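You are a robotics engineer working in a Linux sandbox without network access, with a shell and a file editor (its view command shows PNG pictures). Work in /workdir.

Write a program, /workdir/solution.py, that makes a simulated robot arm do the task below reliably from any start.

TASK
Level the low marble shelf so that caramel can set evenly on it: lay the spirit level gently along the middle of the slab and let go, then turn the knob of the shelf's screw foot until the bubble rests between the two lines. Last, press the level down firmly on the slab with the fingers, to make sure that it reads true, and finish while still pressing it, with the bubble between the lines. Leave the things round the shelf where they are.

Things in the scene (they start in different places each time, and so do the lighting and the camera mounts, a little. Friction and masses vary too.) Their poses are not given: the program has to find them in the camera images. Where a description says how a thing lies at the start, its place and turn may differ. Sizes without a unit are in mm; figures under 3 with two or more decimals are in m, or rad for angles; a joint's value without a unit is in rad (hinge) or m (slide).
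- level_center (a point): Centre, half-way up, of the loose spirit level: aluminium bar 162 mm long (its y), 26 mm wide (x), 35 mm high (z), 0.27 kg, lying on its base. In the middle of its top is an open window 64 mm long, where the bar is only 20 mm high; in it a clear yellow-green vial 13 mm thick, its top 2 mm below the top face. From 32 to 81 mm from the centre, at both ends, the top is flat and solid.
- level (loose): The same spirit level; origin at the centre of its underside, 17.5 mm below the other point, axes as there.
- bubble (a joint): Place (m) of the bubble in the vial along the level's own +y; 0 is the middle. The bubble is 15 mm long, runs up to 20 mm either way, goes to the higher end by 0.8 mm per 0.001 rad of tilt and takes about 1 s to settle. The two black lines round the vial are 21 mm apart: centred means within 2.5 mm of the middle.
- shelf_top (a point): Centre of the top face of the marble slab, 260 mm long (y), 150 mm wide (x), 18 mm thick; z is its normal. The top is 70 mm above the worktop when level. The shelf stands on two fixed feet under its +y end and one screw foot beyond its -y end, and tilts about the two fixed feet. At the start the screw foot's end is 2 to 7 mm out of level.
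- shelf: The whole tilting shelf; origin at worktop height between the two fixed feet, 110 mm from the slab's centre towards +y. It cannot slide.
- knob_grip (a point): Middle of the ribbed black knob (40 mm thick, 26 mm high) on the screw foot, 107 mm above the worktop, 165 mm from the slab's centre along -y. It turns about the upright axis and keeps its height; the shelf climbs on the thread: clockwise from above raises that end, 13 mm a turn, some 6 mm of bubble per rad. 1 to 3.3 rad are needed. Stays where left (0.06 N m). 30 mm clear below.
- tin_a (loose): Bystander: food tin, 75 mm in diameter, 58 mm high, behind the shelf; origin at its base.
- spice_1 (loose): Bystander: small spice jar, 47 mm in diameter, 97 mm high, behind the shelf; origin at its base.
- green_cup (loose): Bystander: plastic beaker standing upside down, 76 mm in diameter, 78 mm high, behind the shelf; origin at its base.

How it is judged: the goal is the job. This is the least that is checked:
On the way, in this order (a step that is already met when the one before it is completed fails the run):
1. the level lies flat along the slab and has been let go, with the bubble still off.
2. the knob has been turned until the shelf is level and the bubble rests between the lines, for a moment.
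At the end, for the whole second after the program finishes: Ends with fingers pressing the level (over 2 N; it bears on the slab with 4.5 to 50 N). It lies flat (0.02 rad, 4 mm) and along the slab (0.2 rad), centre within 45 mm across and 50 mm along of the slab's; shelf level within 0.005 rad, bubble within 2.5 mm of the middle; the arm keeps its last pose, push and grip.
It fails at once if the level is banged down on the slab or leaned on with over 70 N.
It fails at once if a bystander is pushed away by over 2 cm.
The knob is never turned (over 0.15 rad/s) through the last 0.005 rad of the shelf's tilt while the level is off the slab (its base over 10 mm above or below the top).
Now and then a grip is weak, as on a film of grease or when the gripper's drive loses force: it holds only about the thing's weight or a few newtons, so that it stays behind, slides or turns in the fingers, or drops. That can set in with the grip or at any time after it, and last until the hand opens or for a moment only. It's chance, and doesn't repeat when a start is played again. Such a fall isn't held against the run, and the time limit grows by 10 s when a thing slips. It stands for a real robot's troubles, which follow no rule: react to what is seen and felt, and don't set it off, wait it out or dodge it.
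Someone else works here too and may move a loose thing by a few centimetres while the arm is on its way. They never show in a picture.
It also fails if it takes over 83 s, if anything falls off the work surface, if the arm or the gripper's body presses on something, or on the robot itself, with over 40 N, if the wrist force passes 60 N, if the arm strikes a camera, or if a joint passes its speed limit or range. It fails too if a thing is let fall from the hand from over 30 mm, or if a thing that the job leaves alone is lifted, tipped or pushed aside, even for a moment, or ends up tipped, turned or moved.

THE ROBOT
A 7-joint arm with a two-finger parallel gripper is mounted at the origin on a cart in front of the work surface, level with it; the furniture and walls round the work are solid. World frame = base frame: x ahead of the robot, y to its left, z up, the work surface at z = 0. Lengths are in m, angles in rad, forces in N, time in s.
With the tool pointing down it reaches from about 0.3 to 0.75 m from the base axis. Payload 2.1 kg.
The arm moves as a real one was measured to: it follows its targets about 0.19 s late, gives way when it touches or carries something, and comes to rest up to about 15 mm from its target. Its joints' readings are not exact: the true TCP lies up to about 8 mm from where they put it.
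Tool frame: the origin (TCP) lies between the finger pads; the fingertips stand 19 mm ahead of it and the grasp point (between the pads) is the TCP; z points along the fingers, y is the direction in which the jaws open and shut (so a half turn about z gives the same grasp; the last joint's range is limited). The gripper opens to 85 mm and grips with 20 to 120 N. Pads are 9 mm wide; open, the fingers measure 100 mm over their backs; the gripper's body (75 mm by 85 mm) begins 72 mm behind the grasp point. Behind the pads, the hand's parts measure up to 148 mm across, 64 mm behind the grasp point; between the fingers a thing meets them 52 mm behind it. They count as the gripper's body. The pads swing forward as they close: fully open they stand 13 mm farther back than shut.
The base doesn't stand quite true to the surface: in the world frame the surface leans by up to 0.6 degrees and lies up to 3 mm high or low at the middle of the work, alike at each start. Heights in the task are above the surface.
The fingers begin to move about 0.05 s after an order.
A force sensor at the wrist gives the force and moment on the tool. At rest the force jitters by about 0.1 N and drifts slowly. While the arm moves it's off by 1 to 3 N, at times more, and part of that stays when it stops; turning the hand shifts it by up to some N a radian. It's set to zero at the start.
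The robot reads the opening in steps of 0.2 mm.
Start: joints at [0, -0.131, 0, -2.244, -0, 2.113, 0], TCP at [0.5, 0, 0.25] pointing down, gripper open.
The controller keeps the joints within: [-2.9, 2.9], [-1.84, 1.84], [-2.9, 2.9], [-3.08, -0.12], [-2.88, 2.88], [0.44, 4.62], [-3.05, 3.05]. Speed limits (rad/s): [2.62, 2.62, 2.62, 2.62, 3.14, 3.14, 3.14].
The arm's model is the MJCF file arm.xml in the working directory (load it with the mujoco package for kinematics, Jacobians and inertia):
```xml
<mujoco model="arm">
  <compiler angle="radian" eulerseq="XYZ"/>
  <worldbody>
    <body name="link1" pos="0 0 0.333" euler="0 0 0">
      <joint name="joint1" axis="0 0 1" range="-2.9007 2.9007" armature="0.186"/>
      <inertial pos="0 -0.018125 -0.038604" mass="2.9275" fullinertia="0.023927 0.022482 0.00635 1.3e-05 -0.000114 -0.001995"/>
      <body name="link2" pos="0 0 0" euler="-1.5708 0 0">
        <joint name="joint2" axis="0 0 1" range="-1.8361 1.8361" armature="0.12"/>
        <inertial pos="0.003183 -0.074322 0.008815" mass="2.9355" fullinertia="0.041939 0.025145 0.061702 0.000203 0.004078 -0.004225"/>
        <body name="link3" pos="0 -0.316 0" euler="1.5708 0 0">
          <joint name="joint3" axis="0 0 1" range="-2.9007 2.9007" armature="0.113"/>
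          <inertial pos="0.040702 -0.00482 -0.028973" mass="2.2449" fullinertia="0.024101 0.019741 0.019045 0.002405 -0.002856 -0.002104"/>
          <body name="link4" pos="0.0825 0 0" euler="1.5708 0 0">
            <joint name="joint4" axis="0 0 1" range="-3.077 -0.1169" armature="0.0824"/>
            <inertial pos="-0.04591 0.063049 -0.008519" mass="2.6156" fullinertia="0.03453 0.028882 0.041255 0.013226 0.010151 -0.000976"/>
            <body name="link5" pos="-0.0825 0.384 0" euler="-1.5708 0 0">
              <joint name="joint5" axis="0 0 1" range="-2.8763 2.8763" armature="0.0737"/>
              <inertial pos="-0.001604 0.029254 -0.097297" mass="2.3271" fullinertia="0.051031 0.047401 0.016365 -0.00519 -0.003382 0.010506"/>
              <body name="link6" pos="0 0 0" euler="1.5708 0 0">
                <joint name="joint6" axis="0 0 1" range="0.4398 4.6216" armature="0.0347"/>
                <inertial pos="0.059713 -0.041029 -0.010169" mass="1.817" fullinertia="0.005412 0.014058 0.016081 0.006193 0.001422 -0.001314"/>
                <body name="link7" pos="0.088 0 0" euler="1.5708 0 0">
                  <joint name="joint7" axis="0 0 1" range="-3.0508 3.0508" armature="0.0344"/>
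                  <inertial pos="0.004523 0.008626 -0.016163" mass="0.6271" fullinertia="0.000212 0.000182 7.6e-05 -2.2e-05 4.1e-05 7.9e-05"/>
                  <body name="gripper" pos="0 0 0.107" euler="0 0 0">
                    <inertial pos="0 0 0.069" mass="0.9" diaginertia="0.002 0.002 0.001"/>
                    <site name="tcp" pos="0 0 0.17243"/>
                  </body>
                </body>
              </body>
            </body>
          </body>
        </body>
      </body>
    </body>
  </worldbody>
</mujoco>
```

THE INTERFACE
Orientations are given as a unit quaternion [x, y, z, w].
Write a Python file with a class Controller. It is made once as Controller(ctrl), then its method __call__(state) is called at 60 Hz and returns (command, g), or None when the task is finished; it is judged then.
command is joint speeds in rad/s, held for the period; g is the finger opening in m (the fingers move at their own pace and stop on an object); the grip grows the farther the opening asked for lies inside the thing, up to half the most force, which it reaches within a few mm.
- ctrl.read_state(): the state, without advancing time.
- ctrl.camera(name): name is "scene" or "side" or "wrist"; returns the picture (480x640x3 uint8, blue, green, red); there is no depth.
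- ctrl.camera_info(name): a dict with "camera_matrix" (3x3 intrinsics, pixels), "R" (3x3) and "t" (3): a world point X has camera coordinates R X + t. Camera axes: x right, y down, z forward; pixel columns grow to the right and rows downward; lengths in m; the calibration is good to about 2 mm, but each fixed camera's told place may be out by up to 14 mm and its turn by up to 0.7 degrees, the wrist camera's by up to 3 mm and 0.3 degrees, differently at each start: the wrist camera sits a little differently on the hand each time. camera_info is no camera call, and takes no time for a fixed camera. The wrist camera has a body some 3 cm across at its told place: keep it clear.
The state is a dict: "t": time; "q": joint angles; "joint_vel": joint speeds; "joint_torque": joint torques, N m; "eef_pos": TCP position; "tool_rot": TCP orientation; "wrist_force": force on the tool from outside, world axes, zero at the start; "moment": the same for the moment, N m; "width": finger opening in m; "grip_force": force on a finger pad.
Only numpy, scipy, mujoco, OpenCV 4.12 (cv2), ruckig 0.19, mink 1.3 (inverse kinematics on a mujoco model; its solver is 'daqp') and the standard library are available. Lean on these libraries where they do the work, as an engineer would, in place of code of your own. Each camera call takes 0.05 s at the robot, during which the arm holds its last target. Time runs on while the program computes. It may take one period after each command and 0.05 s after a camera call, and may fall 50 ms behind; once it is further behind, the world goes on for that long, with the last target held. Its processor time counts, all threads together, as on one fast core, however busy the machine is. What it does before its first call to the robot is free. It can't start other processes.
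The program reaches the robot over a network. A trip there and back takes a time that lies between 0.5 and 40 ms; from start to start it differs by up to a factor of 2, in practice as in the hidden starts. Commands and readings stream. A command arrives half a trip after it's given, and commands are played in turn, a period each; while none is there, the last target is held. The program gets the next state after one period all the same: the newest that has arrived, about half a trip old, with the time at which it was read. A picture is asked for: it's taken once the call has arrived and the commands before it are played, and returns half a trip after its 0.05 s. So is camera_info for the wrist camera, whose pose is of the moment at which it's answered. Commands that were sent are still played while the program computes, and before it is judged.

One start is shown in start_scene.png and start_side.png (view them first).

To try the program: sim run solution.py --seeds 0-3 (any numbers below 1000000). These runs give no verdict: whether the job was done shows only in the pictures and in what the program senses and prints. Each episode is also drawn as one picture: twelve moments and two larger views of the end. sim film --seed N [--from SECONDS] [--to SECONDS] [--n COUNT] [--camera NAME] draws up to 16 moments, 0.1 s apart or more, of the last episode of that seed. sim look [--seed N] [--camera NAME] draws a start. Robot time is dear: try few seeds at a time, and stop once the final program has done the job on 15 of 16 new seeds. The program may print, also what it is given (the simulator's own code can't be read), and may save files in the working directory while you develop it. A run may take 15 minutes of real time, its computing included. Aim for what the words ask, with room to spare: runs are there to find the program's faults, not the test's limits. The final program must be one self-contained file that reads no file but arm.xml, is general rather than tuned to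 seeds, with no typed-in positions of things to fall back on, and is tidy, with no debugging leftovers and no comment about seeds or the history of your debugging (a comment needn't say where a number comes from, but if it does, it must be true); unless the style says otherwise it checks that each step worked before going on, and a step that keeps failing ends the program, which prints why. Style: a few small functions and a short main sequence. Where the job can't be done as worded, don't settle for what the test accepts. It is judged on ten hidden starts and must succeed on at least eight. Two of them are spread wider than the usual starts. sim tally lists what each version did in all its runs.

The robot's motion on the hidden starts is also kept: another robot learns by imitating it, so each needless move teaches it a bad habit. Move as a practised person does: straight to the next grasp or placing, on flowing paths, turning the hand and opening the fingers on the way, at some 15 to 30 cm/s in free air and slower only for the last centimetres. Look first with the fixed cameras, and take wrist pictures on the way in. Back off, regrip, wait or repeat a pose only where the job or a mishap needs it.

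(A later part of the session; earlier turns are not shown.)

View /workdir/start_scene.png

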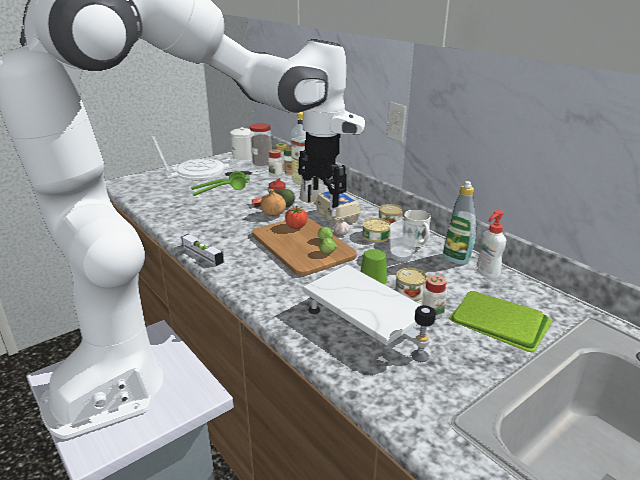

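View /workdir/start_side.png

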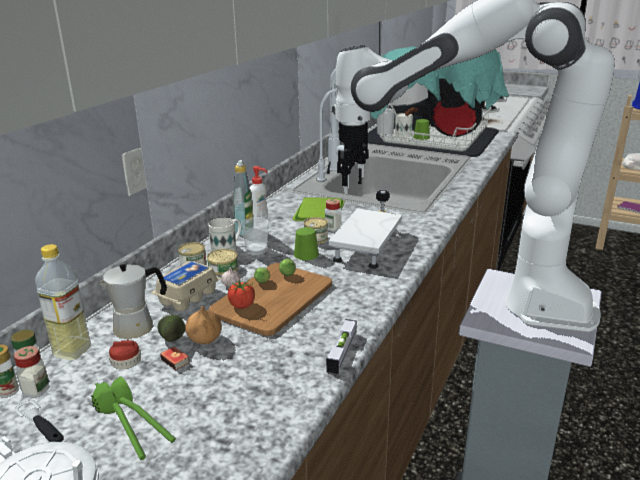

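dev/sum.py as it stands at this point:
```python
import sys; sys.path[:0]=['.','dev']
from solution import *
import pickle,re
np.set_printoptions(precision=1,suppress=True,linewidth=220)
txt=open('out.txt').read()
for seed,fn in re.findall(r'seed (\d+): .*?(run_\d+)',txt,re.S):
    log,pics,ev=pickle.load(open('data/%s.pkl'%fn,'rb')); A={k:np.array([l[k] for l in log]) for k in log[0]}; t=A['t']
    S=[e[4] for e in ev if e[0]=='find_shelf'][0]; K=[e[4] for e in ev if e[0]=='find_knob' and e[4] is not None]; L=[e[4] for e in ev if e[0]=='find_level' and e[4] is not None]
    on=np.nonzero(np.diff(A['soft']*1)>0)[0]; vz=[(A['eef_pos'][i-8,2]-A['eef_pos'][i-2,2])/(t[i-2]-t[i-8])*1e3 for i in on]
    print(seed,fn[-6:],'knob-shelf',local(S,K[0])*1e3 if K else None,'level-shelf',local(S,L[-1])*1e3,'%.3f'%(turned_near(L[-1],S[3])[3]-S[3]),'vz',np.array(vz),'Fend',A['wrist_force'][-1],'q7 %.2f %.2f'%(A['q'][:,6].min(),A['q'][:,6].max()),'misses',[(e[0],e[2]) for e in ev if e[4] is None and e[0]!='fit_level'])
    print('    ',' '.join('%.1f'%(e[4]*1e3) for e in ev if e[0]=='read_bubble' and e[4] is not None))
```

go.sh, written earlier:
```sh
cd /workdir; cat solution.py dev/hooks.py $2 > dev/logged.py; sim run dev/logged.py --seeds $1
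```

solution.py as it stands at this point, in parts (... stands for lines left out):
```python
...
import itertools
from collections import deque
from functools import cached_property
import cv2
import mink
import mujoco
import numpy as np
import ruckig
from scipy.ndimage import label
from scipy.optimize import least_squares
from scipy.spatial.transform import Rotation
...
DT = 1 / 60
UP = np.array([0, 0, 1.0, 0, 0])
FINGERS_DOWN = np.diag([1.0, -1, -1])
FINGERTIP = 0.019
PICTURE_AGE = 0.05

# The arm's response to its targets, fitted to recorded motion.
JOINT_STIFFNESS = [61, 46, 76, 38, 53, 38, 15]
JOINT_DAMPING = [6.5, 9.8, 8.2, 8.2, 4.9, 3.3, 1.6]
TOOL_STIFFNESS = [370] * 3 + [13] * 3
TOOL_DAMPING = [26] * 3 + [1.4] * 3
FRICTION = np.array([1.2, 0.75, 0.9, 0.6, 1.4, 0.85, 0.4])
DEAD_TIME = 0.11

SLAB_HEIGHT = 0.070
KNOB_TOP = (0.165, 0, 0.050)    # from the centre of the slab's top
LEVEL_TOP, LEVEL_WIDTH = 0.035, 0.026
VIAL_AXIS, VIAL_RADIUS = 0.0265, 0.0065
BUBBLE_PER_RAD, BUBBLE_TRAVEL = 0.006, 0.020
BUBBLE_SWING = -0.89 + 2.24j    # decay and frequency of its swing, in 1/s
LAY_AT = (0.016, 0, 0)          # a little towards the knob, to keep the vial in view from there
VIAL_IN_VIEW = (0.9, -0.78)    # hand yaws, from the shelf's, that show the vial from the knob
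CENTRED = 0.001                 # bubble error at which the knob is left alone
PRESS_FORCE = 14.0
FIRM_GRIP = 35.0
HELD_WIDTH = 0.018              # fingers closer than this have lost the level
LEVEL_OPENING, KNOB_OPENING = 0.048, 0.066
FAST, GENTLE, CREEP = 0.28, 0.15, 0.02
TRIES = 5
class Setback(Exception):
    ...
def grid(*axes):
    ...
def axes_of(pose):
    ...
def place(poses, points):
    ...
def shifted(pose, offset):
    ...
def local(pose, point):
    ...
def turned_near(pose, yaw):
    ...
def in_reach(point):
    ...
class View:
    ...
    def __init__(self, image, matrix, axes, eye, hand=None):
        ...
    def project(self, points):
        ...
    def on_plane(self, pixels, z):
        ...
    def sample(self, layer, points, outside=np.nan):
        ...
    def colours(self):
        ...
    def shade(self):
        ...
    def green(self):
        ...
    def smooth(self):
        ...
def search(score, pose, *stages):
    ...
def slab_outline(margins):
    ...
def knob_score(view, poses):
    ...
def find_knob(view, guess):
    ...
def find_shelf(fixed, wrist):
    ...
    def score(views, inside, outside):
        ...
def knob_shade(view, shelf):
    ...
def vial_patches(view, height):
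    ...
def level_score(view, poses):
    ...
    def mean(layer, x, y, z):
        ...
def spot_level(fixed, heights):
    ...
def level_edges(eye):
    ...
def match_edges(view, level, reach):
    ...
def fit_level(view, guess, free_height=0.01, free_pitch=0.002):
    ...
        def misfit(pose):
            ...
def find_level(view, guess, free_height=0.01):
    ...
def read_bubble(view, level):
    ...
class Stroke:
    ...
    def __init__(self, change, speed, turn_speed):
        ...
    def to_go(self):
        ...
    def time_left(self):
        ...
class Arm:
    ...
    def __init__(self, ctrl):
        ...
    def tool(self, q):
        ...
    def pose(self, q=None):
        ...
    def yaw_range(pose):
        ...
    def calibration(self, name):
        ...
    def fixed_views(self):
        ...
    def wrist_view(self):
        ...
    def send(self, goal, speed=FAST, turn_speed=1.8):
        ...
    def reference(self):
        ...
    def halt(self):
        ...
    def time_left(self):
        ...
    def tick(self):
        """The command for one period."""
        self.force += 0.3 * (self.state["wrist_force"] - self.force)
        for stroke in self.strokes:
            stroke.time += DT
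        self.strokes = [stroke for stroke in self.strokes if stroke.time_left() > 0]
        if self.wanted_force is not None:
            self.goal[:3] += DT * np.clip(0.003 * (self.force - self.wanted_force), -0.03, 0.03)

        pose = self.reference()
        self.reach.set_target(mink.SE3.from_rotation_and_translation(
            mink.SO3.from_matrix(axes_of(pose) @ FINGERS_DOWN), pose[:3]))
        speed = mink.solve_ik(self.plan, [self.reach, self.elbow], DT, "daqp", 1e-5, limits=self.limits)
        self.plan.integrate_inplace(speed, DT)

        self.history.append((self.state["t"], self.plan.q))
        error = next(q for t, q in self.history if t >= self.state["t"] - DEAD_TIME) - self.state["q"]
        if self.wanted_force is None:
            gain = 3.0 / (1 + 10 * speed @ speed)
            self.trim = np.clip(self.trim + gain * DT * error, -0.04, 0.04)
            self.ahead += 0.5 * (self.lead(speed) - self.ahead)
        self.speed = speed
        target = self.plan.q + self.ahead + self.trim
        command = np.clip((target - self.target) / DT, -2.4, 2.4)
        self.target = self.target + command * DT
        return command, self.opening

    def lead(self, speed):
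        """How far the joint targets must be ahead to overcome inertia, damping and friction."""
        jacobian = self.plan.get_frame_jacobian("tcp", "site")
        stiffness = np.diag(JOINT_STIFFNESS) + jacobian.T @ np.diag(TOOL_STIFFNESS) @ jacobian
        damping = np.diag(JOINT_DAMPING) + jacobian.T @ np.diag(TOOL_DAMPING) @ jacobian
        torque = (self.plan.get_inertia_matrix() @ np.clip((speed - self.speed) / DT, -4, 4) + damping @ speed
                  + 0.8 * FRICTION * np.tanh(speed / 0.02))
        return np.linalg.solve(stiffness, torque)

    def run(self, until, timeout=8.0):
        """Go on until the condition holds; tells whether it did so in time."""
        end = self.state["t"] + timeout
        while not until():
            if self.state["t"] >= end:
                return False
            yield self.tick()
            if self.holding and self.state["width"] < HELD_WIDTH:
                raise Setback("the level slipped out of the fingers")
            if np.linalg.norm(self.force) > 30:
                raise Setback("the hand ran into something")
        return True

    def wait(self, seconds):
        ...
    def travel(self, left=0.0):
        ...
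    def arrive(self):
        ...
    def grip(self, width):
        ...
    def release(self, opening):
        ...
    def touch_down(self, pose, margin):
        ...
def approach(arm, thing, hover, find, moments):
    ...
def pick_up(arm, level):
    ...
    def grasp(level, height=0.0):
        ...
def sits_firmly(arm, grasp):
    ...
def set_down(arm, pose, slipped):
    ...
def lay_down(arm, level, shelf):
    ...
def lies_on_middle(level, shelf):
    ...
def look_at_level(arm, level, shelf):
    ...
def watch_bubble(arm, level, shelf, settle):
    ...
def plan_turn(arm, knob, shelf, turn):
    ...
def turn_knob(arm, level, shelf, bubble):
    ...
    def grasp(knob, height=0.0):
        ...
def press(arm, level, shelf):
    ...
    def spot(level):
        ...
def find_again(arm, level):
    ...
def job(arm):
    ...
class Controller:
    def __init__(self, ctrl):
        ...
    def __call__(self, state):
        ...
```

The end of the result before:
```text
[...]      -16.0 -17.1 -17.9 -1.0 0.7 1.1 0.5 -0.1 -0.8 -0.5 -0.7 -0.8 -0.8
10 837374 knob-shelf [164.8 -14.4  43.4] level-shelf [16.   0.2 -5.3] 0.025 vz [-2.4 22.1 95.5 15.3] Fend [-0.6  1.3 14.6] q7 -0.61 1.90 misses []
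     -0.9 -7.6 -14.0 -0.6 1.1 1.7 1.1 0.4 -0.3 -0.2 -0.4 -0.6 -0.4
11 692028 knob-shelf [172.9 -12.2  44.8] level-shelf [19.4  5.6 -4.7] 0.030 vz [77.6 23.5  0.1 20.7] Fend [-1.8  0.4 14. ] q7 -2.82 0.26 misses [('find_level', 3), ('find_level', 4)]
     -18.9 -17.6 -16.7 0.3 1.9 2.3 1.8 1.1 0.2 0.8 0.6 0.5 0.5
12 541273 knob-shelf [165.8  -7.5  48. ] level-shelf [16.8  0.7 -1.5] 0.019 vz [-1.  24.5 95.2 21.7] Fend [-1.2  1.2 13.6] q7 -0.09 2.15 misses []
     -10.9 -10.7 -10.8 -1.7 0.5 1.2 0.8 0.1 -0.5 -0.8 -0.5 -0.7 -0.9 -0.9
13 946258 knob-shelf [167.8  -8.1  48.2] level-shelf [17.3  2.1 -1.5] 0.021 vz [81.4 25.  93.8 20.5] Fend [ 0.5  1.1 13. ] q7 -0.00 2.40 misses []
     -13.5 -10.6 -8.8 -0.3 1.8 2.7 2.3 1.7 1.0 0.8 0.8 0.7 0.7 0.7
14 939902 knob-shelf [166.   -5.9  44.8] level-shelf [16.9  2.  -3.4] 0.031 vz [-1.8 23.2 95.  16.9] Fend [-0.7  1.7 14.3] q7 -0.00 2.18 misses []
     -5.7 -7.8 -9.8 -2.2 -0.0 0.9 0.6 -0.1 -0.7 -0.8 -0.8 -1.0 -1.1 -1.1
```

```bash
cd /workdir; python dev/show.py 692028 2 14 | head -12
```

View /workdir/pics/w.png

View /workdir/pics/p.png

```text
0.00 2 find_shelf [ 0.4552 -0.1231  0.07   -1.5516 -0.    ]
0.00 2 spot_level [0.403  0.3741 0.     1.1346 0.    ]
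1.39 3 find_level None
1.89 4 find_level None
2.29 5 find_level [ 0.4085  0.3903 -0.0002  1.1139 -0.0006]
2.77 6 find_level [ 0.4086  0.3915 -0.0018  1.1109 -0.0008]
4.04 7 fit_level [ 0.4082  0.3919  0.0224  1.1133 -0.0033]
6.11 8 fit_level [ 0.4471 -0.0749  0.1007  1.5205 -0.0005]
7.86 9 find_level [ 0.4557 -0.1401  0.0637 -1.5589 -0.0001]
7.86 9 read_bubble -18.9
8.17 10 find_level [ 0.4561 -0.1402  0.0634 -1.5598 -0.0001]
8.17 10 read_bubble -17.6
```

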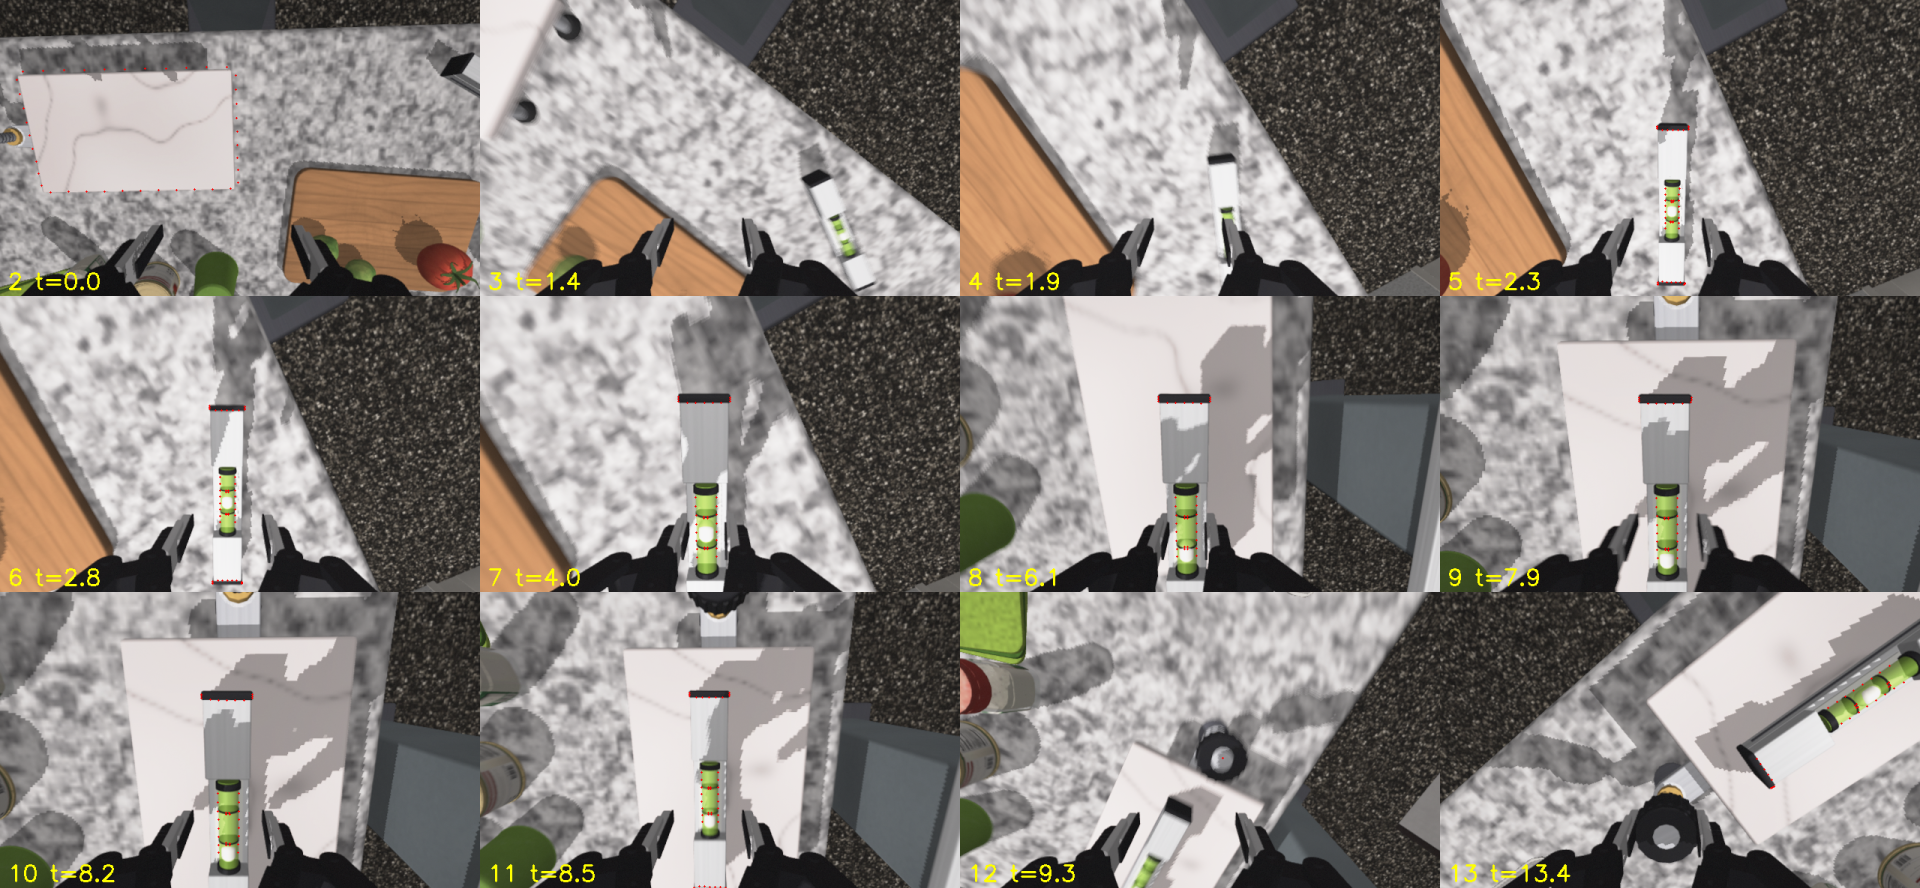

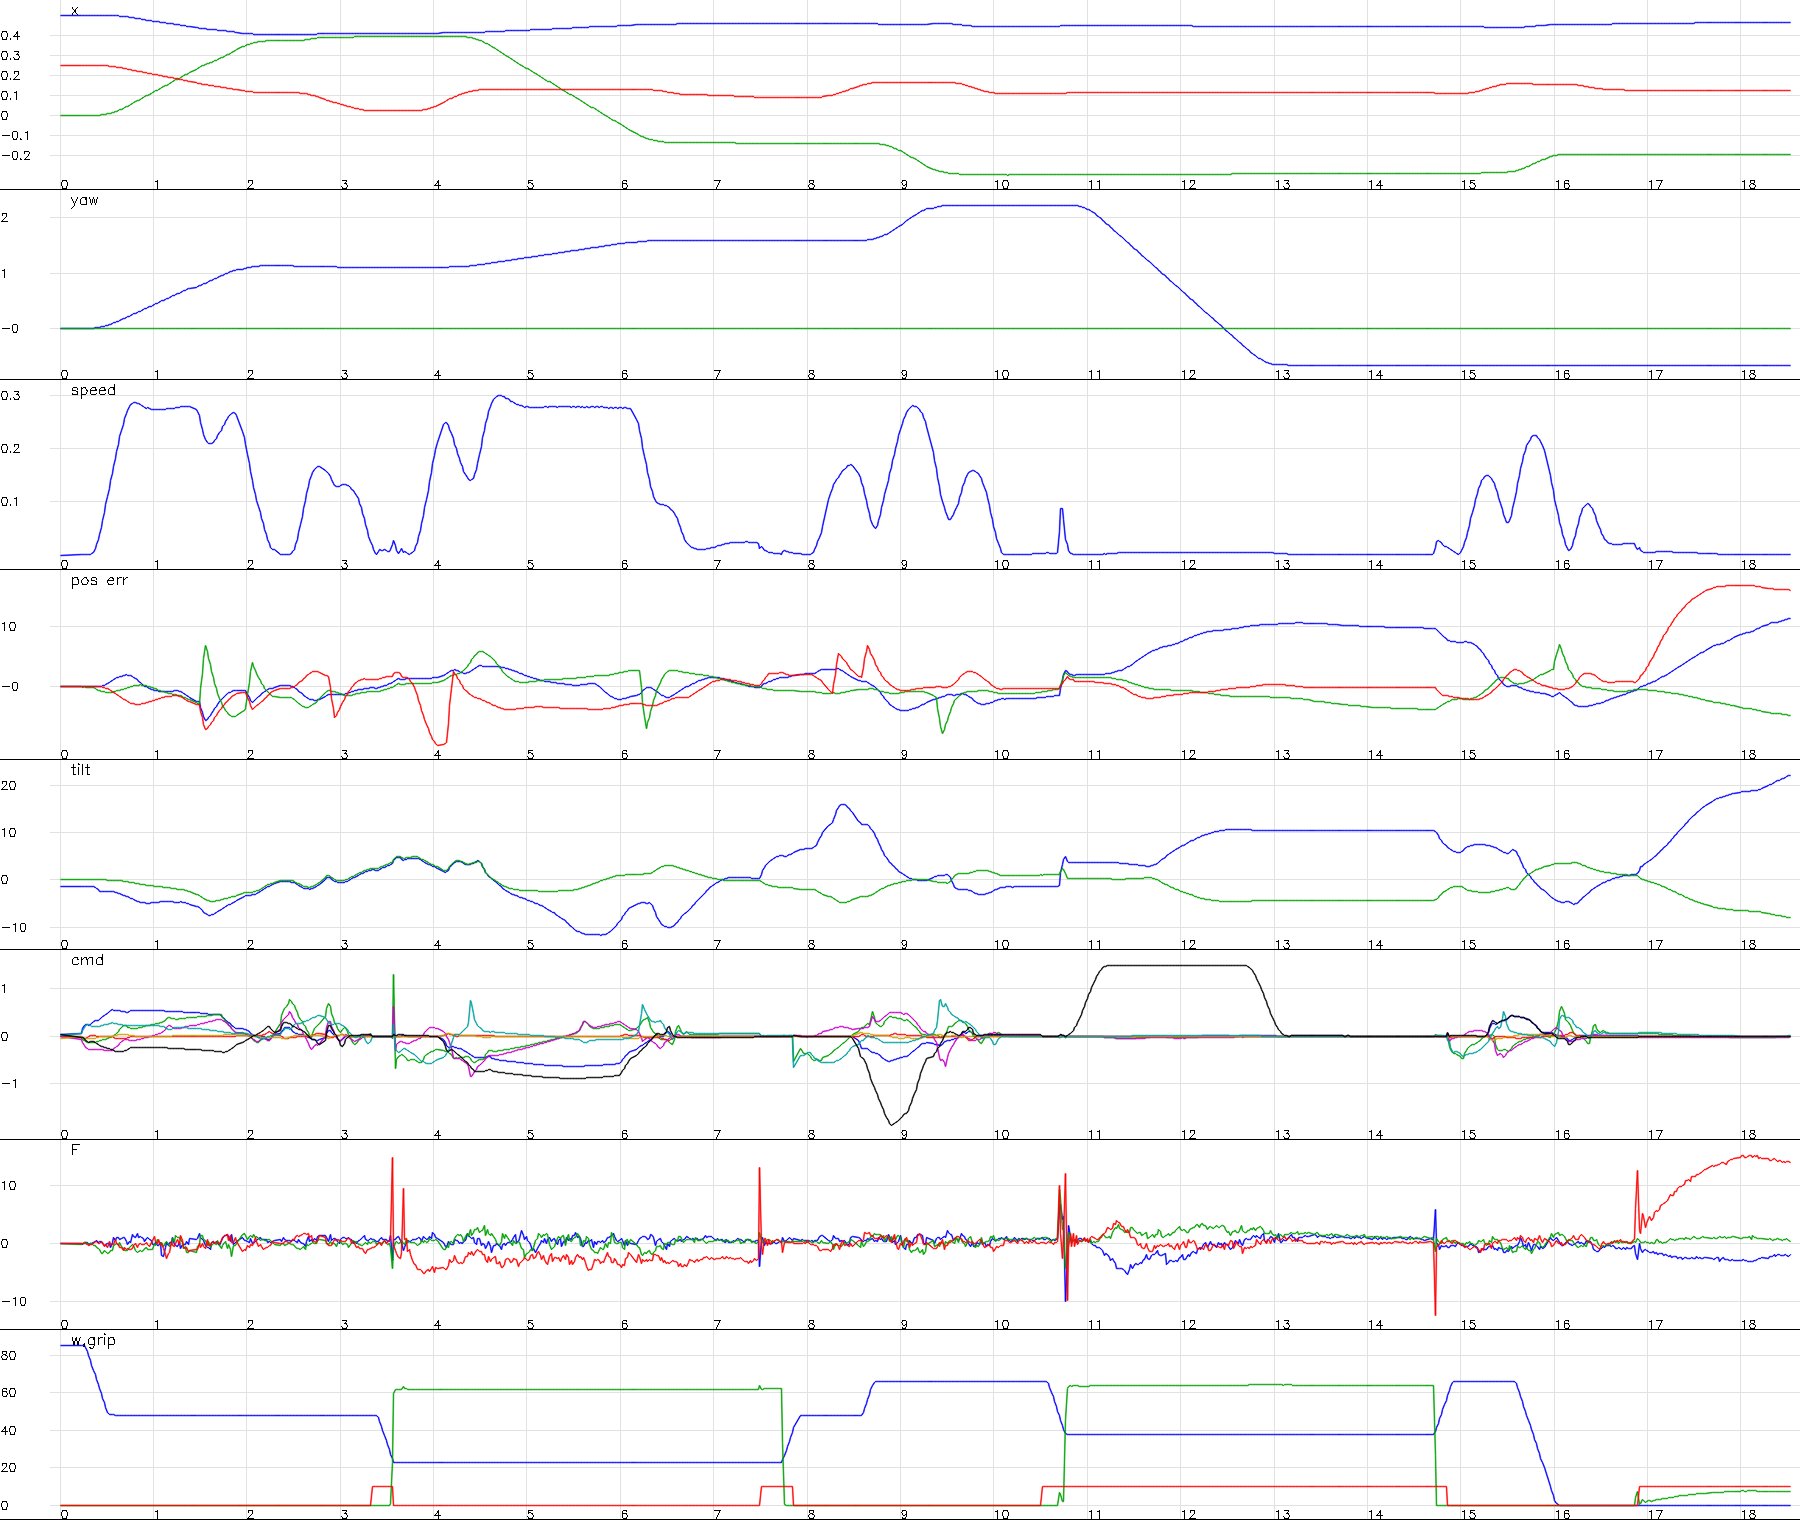

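```bash
cd /workdir; python - <<'E'
s=open('solution.py').read()
def R(a,b,n=1):
    global s
    assert a in s,a
    s=s.replace(a,b)
def between(a,b,new):
    global s
    i=s.index(a); j=s.index(b,i); s=s[:i]+new+s[j:]
R("            self.goal[:3] += DT * np.clip(0.003 * (self.force - self.wanted_force), -0.03, 0.03)\n",
"""            give = 2.2 * self.compliance() @ (self.force - self.wanted_force)
            self.goal[:3] += DT * give / max(1, np.linalg.norm(give) / 0.035)
""")
between("    def lead(self","    def run(self",'''    def in_joints(self, of_joints, of_tool):
        """The stiffness or damping in joint space that has these two parts."""
        jacobian = self.plan.get_frame_jacobian("tcp", "site")
        return np.diag(of_joints) + jacobian.T @ np.diag(of_tool) @ jacobian

    def compliance(self):
        """How far a force moves the TCP from its target, in world axes."""
        jacobian = axes_of(self.goal) @ FINGERS_DOWN @ self.plan.get_frame_jacobian("tcp", "site")[:3]
        return jacobian @ np.linalg.solve(self.in_joints(*STIFFNESS), jacobian.T)

    def lead(self, speed):
        """How far the joint targets must be ahead to overcome inertia, damping and friction."""
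        torque = (self.plan.get_inertia_matrix() @ np.clip((speed - self.speed) / DT, -4, 4)
                  + self.in_joints(*DAMPING) @ speed + 0.8 * FRICTION * np.tanh(speed / 0.02))
        return np.linalg.solve(self.in_joints(*STIFFNESS), torque)

''')
between("JOINT_STIFFNESS =","FRICTION =",'''STIFFNESS = [61, 46, 76, 38, 53, 38, 15], [370] * 3 + [13] * 3           # of the joints, of the tool
DAMPING = [6.5, 9.8, 8.2, 8.2, 4.9, 3.3, 1.6], [26] * 3 + [1.4] * 3
''')
R("""        if self.wanted_force is None:
            gain""","""        if self.wanted_force is None:
            gain""")
R("""        self.speed = speed
        target""","""        self.speed = speed * (self.wanted_force is None)
        target""")
open('solution.py','w').write(s)
E
cat > dev/t7.py <<'E'
import sys; sys.path[:0]=['.','dev']
from solution import *
import solution as S
import pickle,glob
np.set_printoptions(precision=2,suppress=True,linewidth=220)
log,pics,ev=pickle.load(open(glob.glob('data/run_*692028.pkl')[0],'rb'))
ls=S.least_squares
def f(*a,**k): r=ls(*a,**k); print(r.x,r.fun); return r
S.least_squares=f
for k in (3,):
    v=View(*pics[k][1:]); g=[e for e in ev if e[2]==k and e[0]=='find_level'][0][3][0]; print(g,list(vial_patches(v,0))); print(find_level(v,g))
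E
python dev/t7.py
cat > dev/x2.py <<'E'
import json
_C2 = Controller
def _claim():
    plans = json.load(open('/workdir/dev/faults.json'))
    for i, p in enumerate(plans):
        try:
            os.close(os.open('/workdir/dev/claim_%d' % i, os.O_CREAT | os.O_EXCL)); return p
        except FileExistsError: pass
class Controller(_C2):
    def __init__(s, c):
        super().__init__(c); s.kind, s.when, s.dur = _claim(); s.t0 = None; print('FAULT', s.kind, s.when, s.dur)
        if s.kind == 'over':
            pt = plan_turn; n = [0]
            def p2(arm, knob, shelf, turn):
                n[0] += 1; return pt(arm, knob, shelf, turn - s.when * (n[0] == 1))
            globals()['plan_turn'] = p2
    def __call__(s, st):
        r = super().__call__(st)
        if r is None: return r
        if s.t0 is None and st['grip_force'] > 35 and (st['width'] > 0.033) == (s.kind == 'knob'): s.t0 = st['t']
        if s.kind != 'over' and s.t0 is not None and 0 <= st['t'] - s.t0 - s.when < s.dur:
            return r[0], (0.043 if s.kind == 'knob' else 0.0275)
        return r
E
rm -f dev/claim_*; echo '[["level",0.15,0.4],["level",0.9,0.3],["level",1.5,0.3],["level",2.2,0.3],["level",1.2,0.09],["knob",0.5,0.6],["over",2.0,0],["level",1.85,0.3]]' > dev/faults.json
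sh dev/go.sh 15-22 dev/x2.py | grep -v drawn | tee out.txt; python dev/sum.py
```

```text
[0.4  0.37 0.   1.13 0.  ] [array([0.65, 0.14, 0.  , 2.83, 0.  ]), array([0.41, 0.41, 0.  , 1.01, 0.  ]), array([0.4 , 0.37, 0.  , 1.12, 0.  ])]
[ 0.4   0.38 -0.    1.22  0.  ] [-1.51  0.73 -0.55  2.12  1.08  4.05 -2.69 -2.1  -0.94  0.2   2.49  3.34 -6.53 -4.57 -0.48  0.15  0.79 -0.13  0.26 -0.36  0.44  0.01]
None
seed 15: ran (27.04 s, 0.17 s of it while the program computed)
  peaks (forces smoothed over 0.04 s; joint_speed as a share of its limit): {'wrist_N': 14.05, 'joint_speed': 0.48}
  printed:
    FAULT level 1.5 0.3
    setback at 5.2 s: the level slipped out of the fingers
    the bubble is still 9.6 mm off: taking a new grip
    done: pressing with 14.0 N, bubble +0.4 mm off
    run_20248142916
seed 16: ran (19.18 s, 0.15 s of it while the program computed)
  peaks (forces smoothed over 0.04 s; joint_speed as a share of its limit): {'wrist_N': 14.68, 'joint_speed': 0.63}; upsets: ['level was moved 20 mm at 1.0 s']
  printed:
    FAULT level 2.2 0.3
    setback at 5.7 s: the level slipped out of the fingers
    done: pressing with 14.2 N, bubble +0.2 mm off
    run_20176046675
seed 17: ran (21.51 s, 0.21 s of it while the program computed)
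  peaks (forces smoothed over 0.04 s; joint_speed as a share of its limit): {'wrist_N': 14.33, 'joint_speed': 0.48}
  printed:
    FAULT level 0.15 0.4
    setback at 3.7 s: the level slipped out of the fingers
    done: pressing with 13.9 N, bubble -0.3 mm off
    run_20176484822
seed 18: ran (28.54 s, 0.23 s of it while the program computed)
  peaks (forces smoothed over 0.04 s; joint_speed as a share of its limit): {'wrist_N': 13.78, 'joint_speed': 0.48}; upsets: ['level was moved 35 mm at 1.3 s']
  printed:
    FAULT level 0.9 0.3
    setback at 5.3 s: the level slipped out of the fingers
    setback at 12.1 s: the level is not seen along the middle of the slab
    done: pressing with 13.8 N, bubble -0.1 mm off
    run_20235082477
seed 19: ran (24.88 s, 0.15 s of it while the program computed)
  peaks (forces smoothed over 0.04 s; joint_speed as a share of its limit): {'wrist_N': 13.57, 'joint_speed': 0.52}
  printed:
    FAULT level 1.2 0.09
    setback at 4.2 s: the level slipped out of the fingers
    done: pressing with 14.0 N, bubble +0.3 mm off
    run_20328937896
seed 20: ran (22.18 s, 0.17 s of it while the program computed)
  peaks (forces smoothed over 0.04 s; joint_speed as a share of its limit): {'wrist_N': 15.27, 'joint_speed': 0.62}; upsets: ['level was moved 26 mm at 0.9 s']
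  printed:
    FAULT knob 0.5 0.6
    the bubble is still -5.7 mm off: taking a new grip
    done: pressing with 14.7 N, bubble -0.3 mm off
    run_20280881511
seed 21: ran (25.45 s, 0.06 s of it while the program computed)
  peaks (forces smoothed over 0.04 s; joint_speed as a share of its limit): {'wrist_N': 13.76, 'joint_speed': 0.63}
  printed:
    FAULT over 2.0 0
    the bubble is still 11.4 mm off: taking a new grip
    done: pressing with 14.1 N, bubble +0.1 mm off
    run_20339381857
seed 22: stopped at 12.27 s: the program stopped with an error, or used up its computing time (12.27 s, 0.08 s of it while the program computed)
  peaks (forces smoothed over 0.04 s; joint_speed as a share of its limit): {'wrist_N': 38.83, 'joint_speed': 0.35}
  printed:
    Traceback (most recent call last):
      File "/workdir/dev/logged.py", line 714, in job
        level = yield from lay_down(arm, level, shelf)
                ^^^^^^^^^^^^^^^^^^^^^^^^^^^^^^^^^^^^^^
      File "/workdir/dev/logged.py", line 577, in lay_down
        raise Setback("the grip on the level is weak")
    program.Setback: the grip on the level is weak
    
    During handling of the above exception, another exception occurred:
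    
    Traceback (most recent call last):
      File "/workdir/dev/logged.py", line 786, in __call__
        r = super().__call__(st)
      File "/workdir/dev/logged.py", line 763, in __call__
        r = super().__call__(st)
      File "/workdir/dev/logged.py", line 735, in __call__
        return next(self.steps, None)
      File "/workdir/dev/logged.py", line 722, in job
        level = yield from find_again(arm, level)
                ^^^^^^^^^^^^^^^^^^^^^^^^^^^^^^^^^
      File "/workdir/dev/logged.py", line 692, in find_again
        yield from arm.release(max(arm.state["width"] + 0.02, LEVEL_OPENING) if arm.opening else 0.0)
      File "/workdir/dev/logged.py", line 488, in release
        yield from self.run(lambda: self.state["width"] > opening - 0.008, 0.7)
      File "/workdir/dev/logged.py", line 460, in run
        raise Setback("the hand ran into something")
    program.Setback: the hand ran into something
    FAULT level 1.85 0.3
    setback at 5.6 s: the level slipped out of the fingers
    setback at 12.3 s: the grip on the level is weak
    run_20323381690
8 run
15 142916 knob-shelf [162.3  -8.6  47.8] level-shelf [17.6  0.9 -3.4] 0.037 vz [80.  -0.1 21.  93.   0.1 14.3] Fend [-0.7  0.4 14.3] q7 -2.02 1.64 misses [('find_level', 3), ('find_level', 4)]
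     -14.8 -0.4 -10.1 9.2 10.9 11.3 10.9 2.1 -0.2 -1.0 -0.8 -0.1 0.6 0.8 0.9 0.5 0.1 0.1
16 046675 knob-shelf [167.5 -11.9  46.6] level-shelf [ 6.2 -0.2 -1.7] 0.038 vz [ 4.9 98.8 19.7] Fend [-1.7  2.2 14.2] q7 -1.17 2.17 misses []
     -17.5 -17.5 -17.8 -0.1 1.4 1.9 1.5 0.9 0.3 0.4 0.3 0.1 0.1
17 484822 knob-shelf [168.8 -11.3  48.3] level-shelf [13.3 -1.  -1.5] 0.035 vz [-2.1 61.4 24.9 92.6 21.2] Fend [-0.8  0.5 14. ] q7 -1.82 0.34 misses []
     -15.8 -12.6 -10.1 -1.3 0.8 1.6 1.2 0.6 -0.0 -0.3 -0.2 -0.4 -0.4 -0.4
18 082477 knob-shelf [163.7 -13.   48. ] level-shelf [15.4  4.4 -1.3] 0.024 vz [ 2.  29.4 25.6 79.5 24.4 -0.  18.4] Fend [-0.2  1.5 13.6] q7 -1.98 0.53 misses [('find_level', 4)]
     -10.8 -12.0 -13.4 -0.6 1.2 1.8 1.4 0.7 -0.3 0.1 -0.1 -0.2 -0.2
19 937896 knob-shelf [169.1  -6.9  45.7] level-shelf [16.6  1.5 -3.1] 0.013 vz [78.1 61.6 24.6 93.1 15.2] Fend [-0.6  0.  13.6] q7 -2.47 0.34 misses [('find_level', 3), ('find_level', 4)]
     -18.6 -16.5 -15.4 1.2 2.9 3.3 3.0 2.3 1.3 0.8 0.4 0.2 -0.8 0.2 0.3 0.4 0.4
20 881511 knob-shelf [166.9  -9.8  48. ] level-shelf [17.2  2.5 -1.5] 0.027 vz [-3.5 27.4 99.3  7.1 24.2] Fend [ 0.7 -1.7 14. ] q7 -0.00 1.83 misses []
     -8.6 -7.8 -8.1 -6.9 -5.4 -5.1 -4.7 -2.1 -0.0 1.1 1.3 0.9 -0.2 0.2 -0.1 -0.3 -0.5
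21 381857 knob-shelf [166.5 -15.6  46.8] level-shelf [15.8 -0.3 -2.1] 0.028 vz [80.5 25.7 95.1 -4.8 20.1] Fend [-1.1  0.2 13.7] q7 -1.64 2.03 misses []
     4.4 0.3 -5.6 11.0 12.6 13.0 12.6 1.9 -0.3 -1.0 -0.7 -0.0 0.6 0.3 0.4 0.3 0.2 0.1
22 381690 knob-shelf None level-shelf [-209.9  -39.8  -73.9] 0.168 vz [80.8 -0.5 18. ] Fend [-25.8   0.9  55.8] q7 -0.00 1.56 misses []
```

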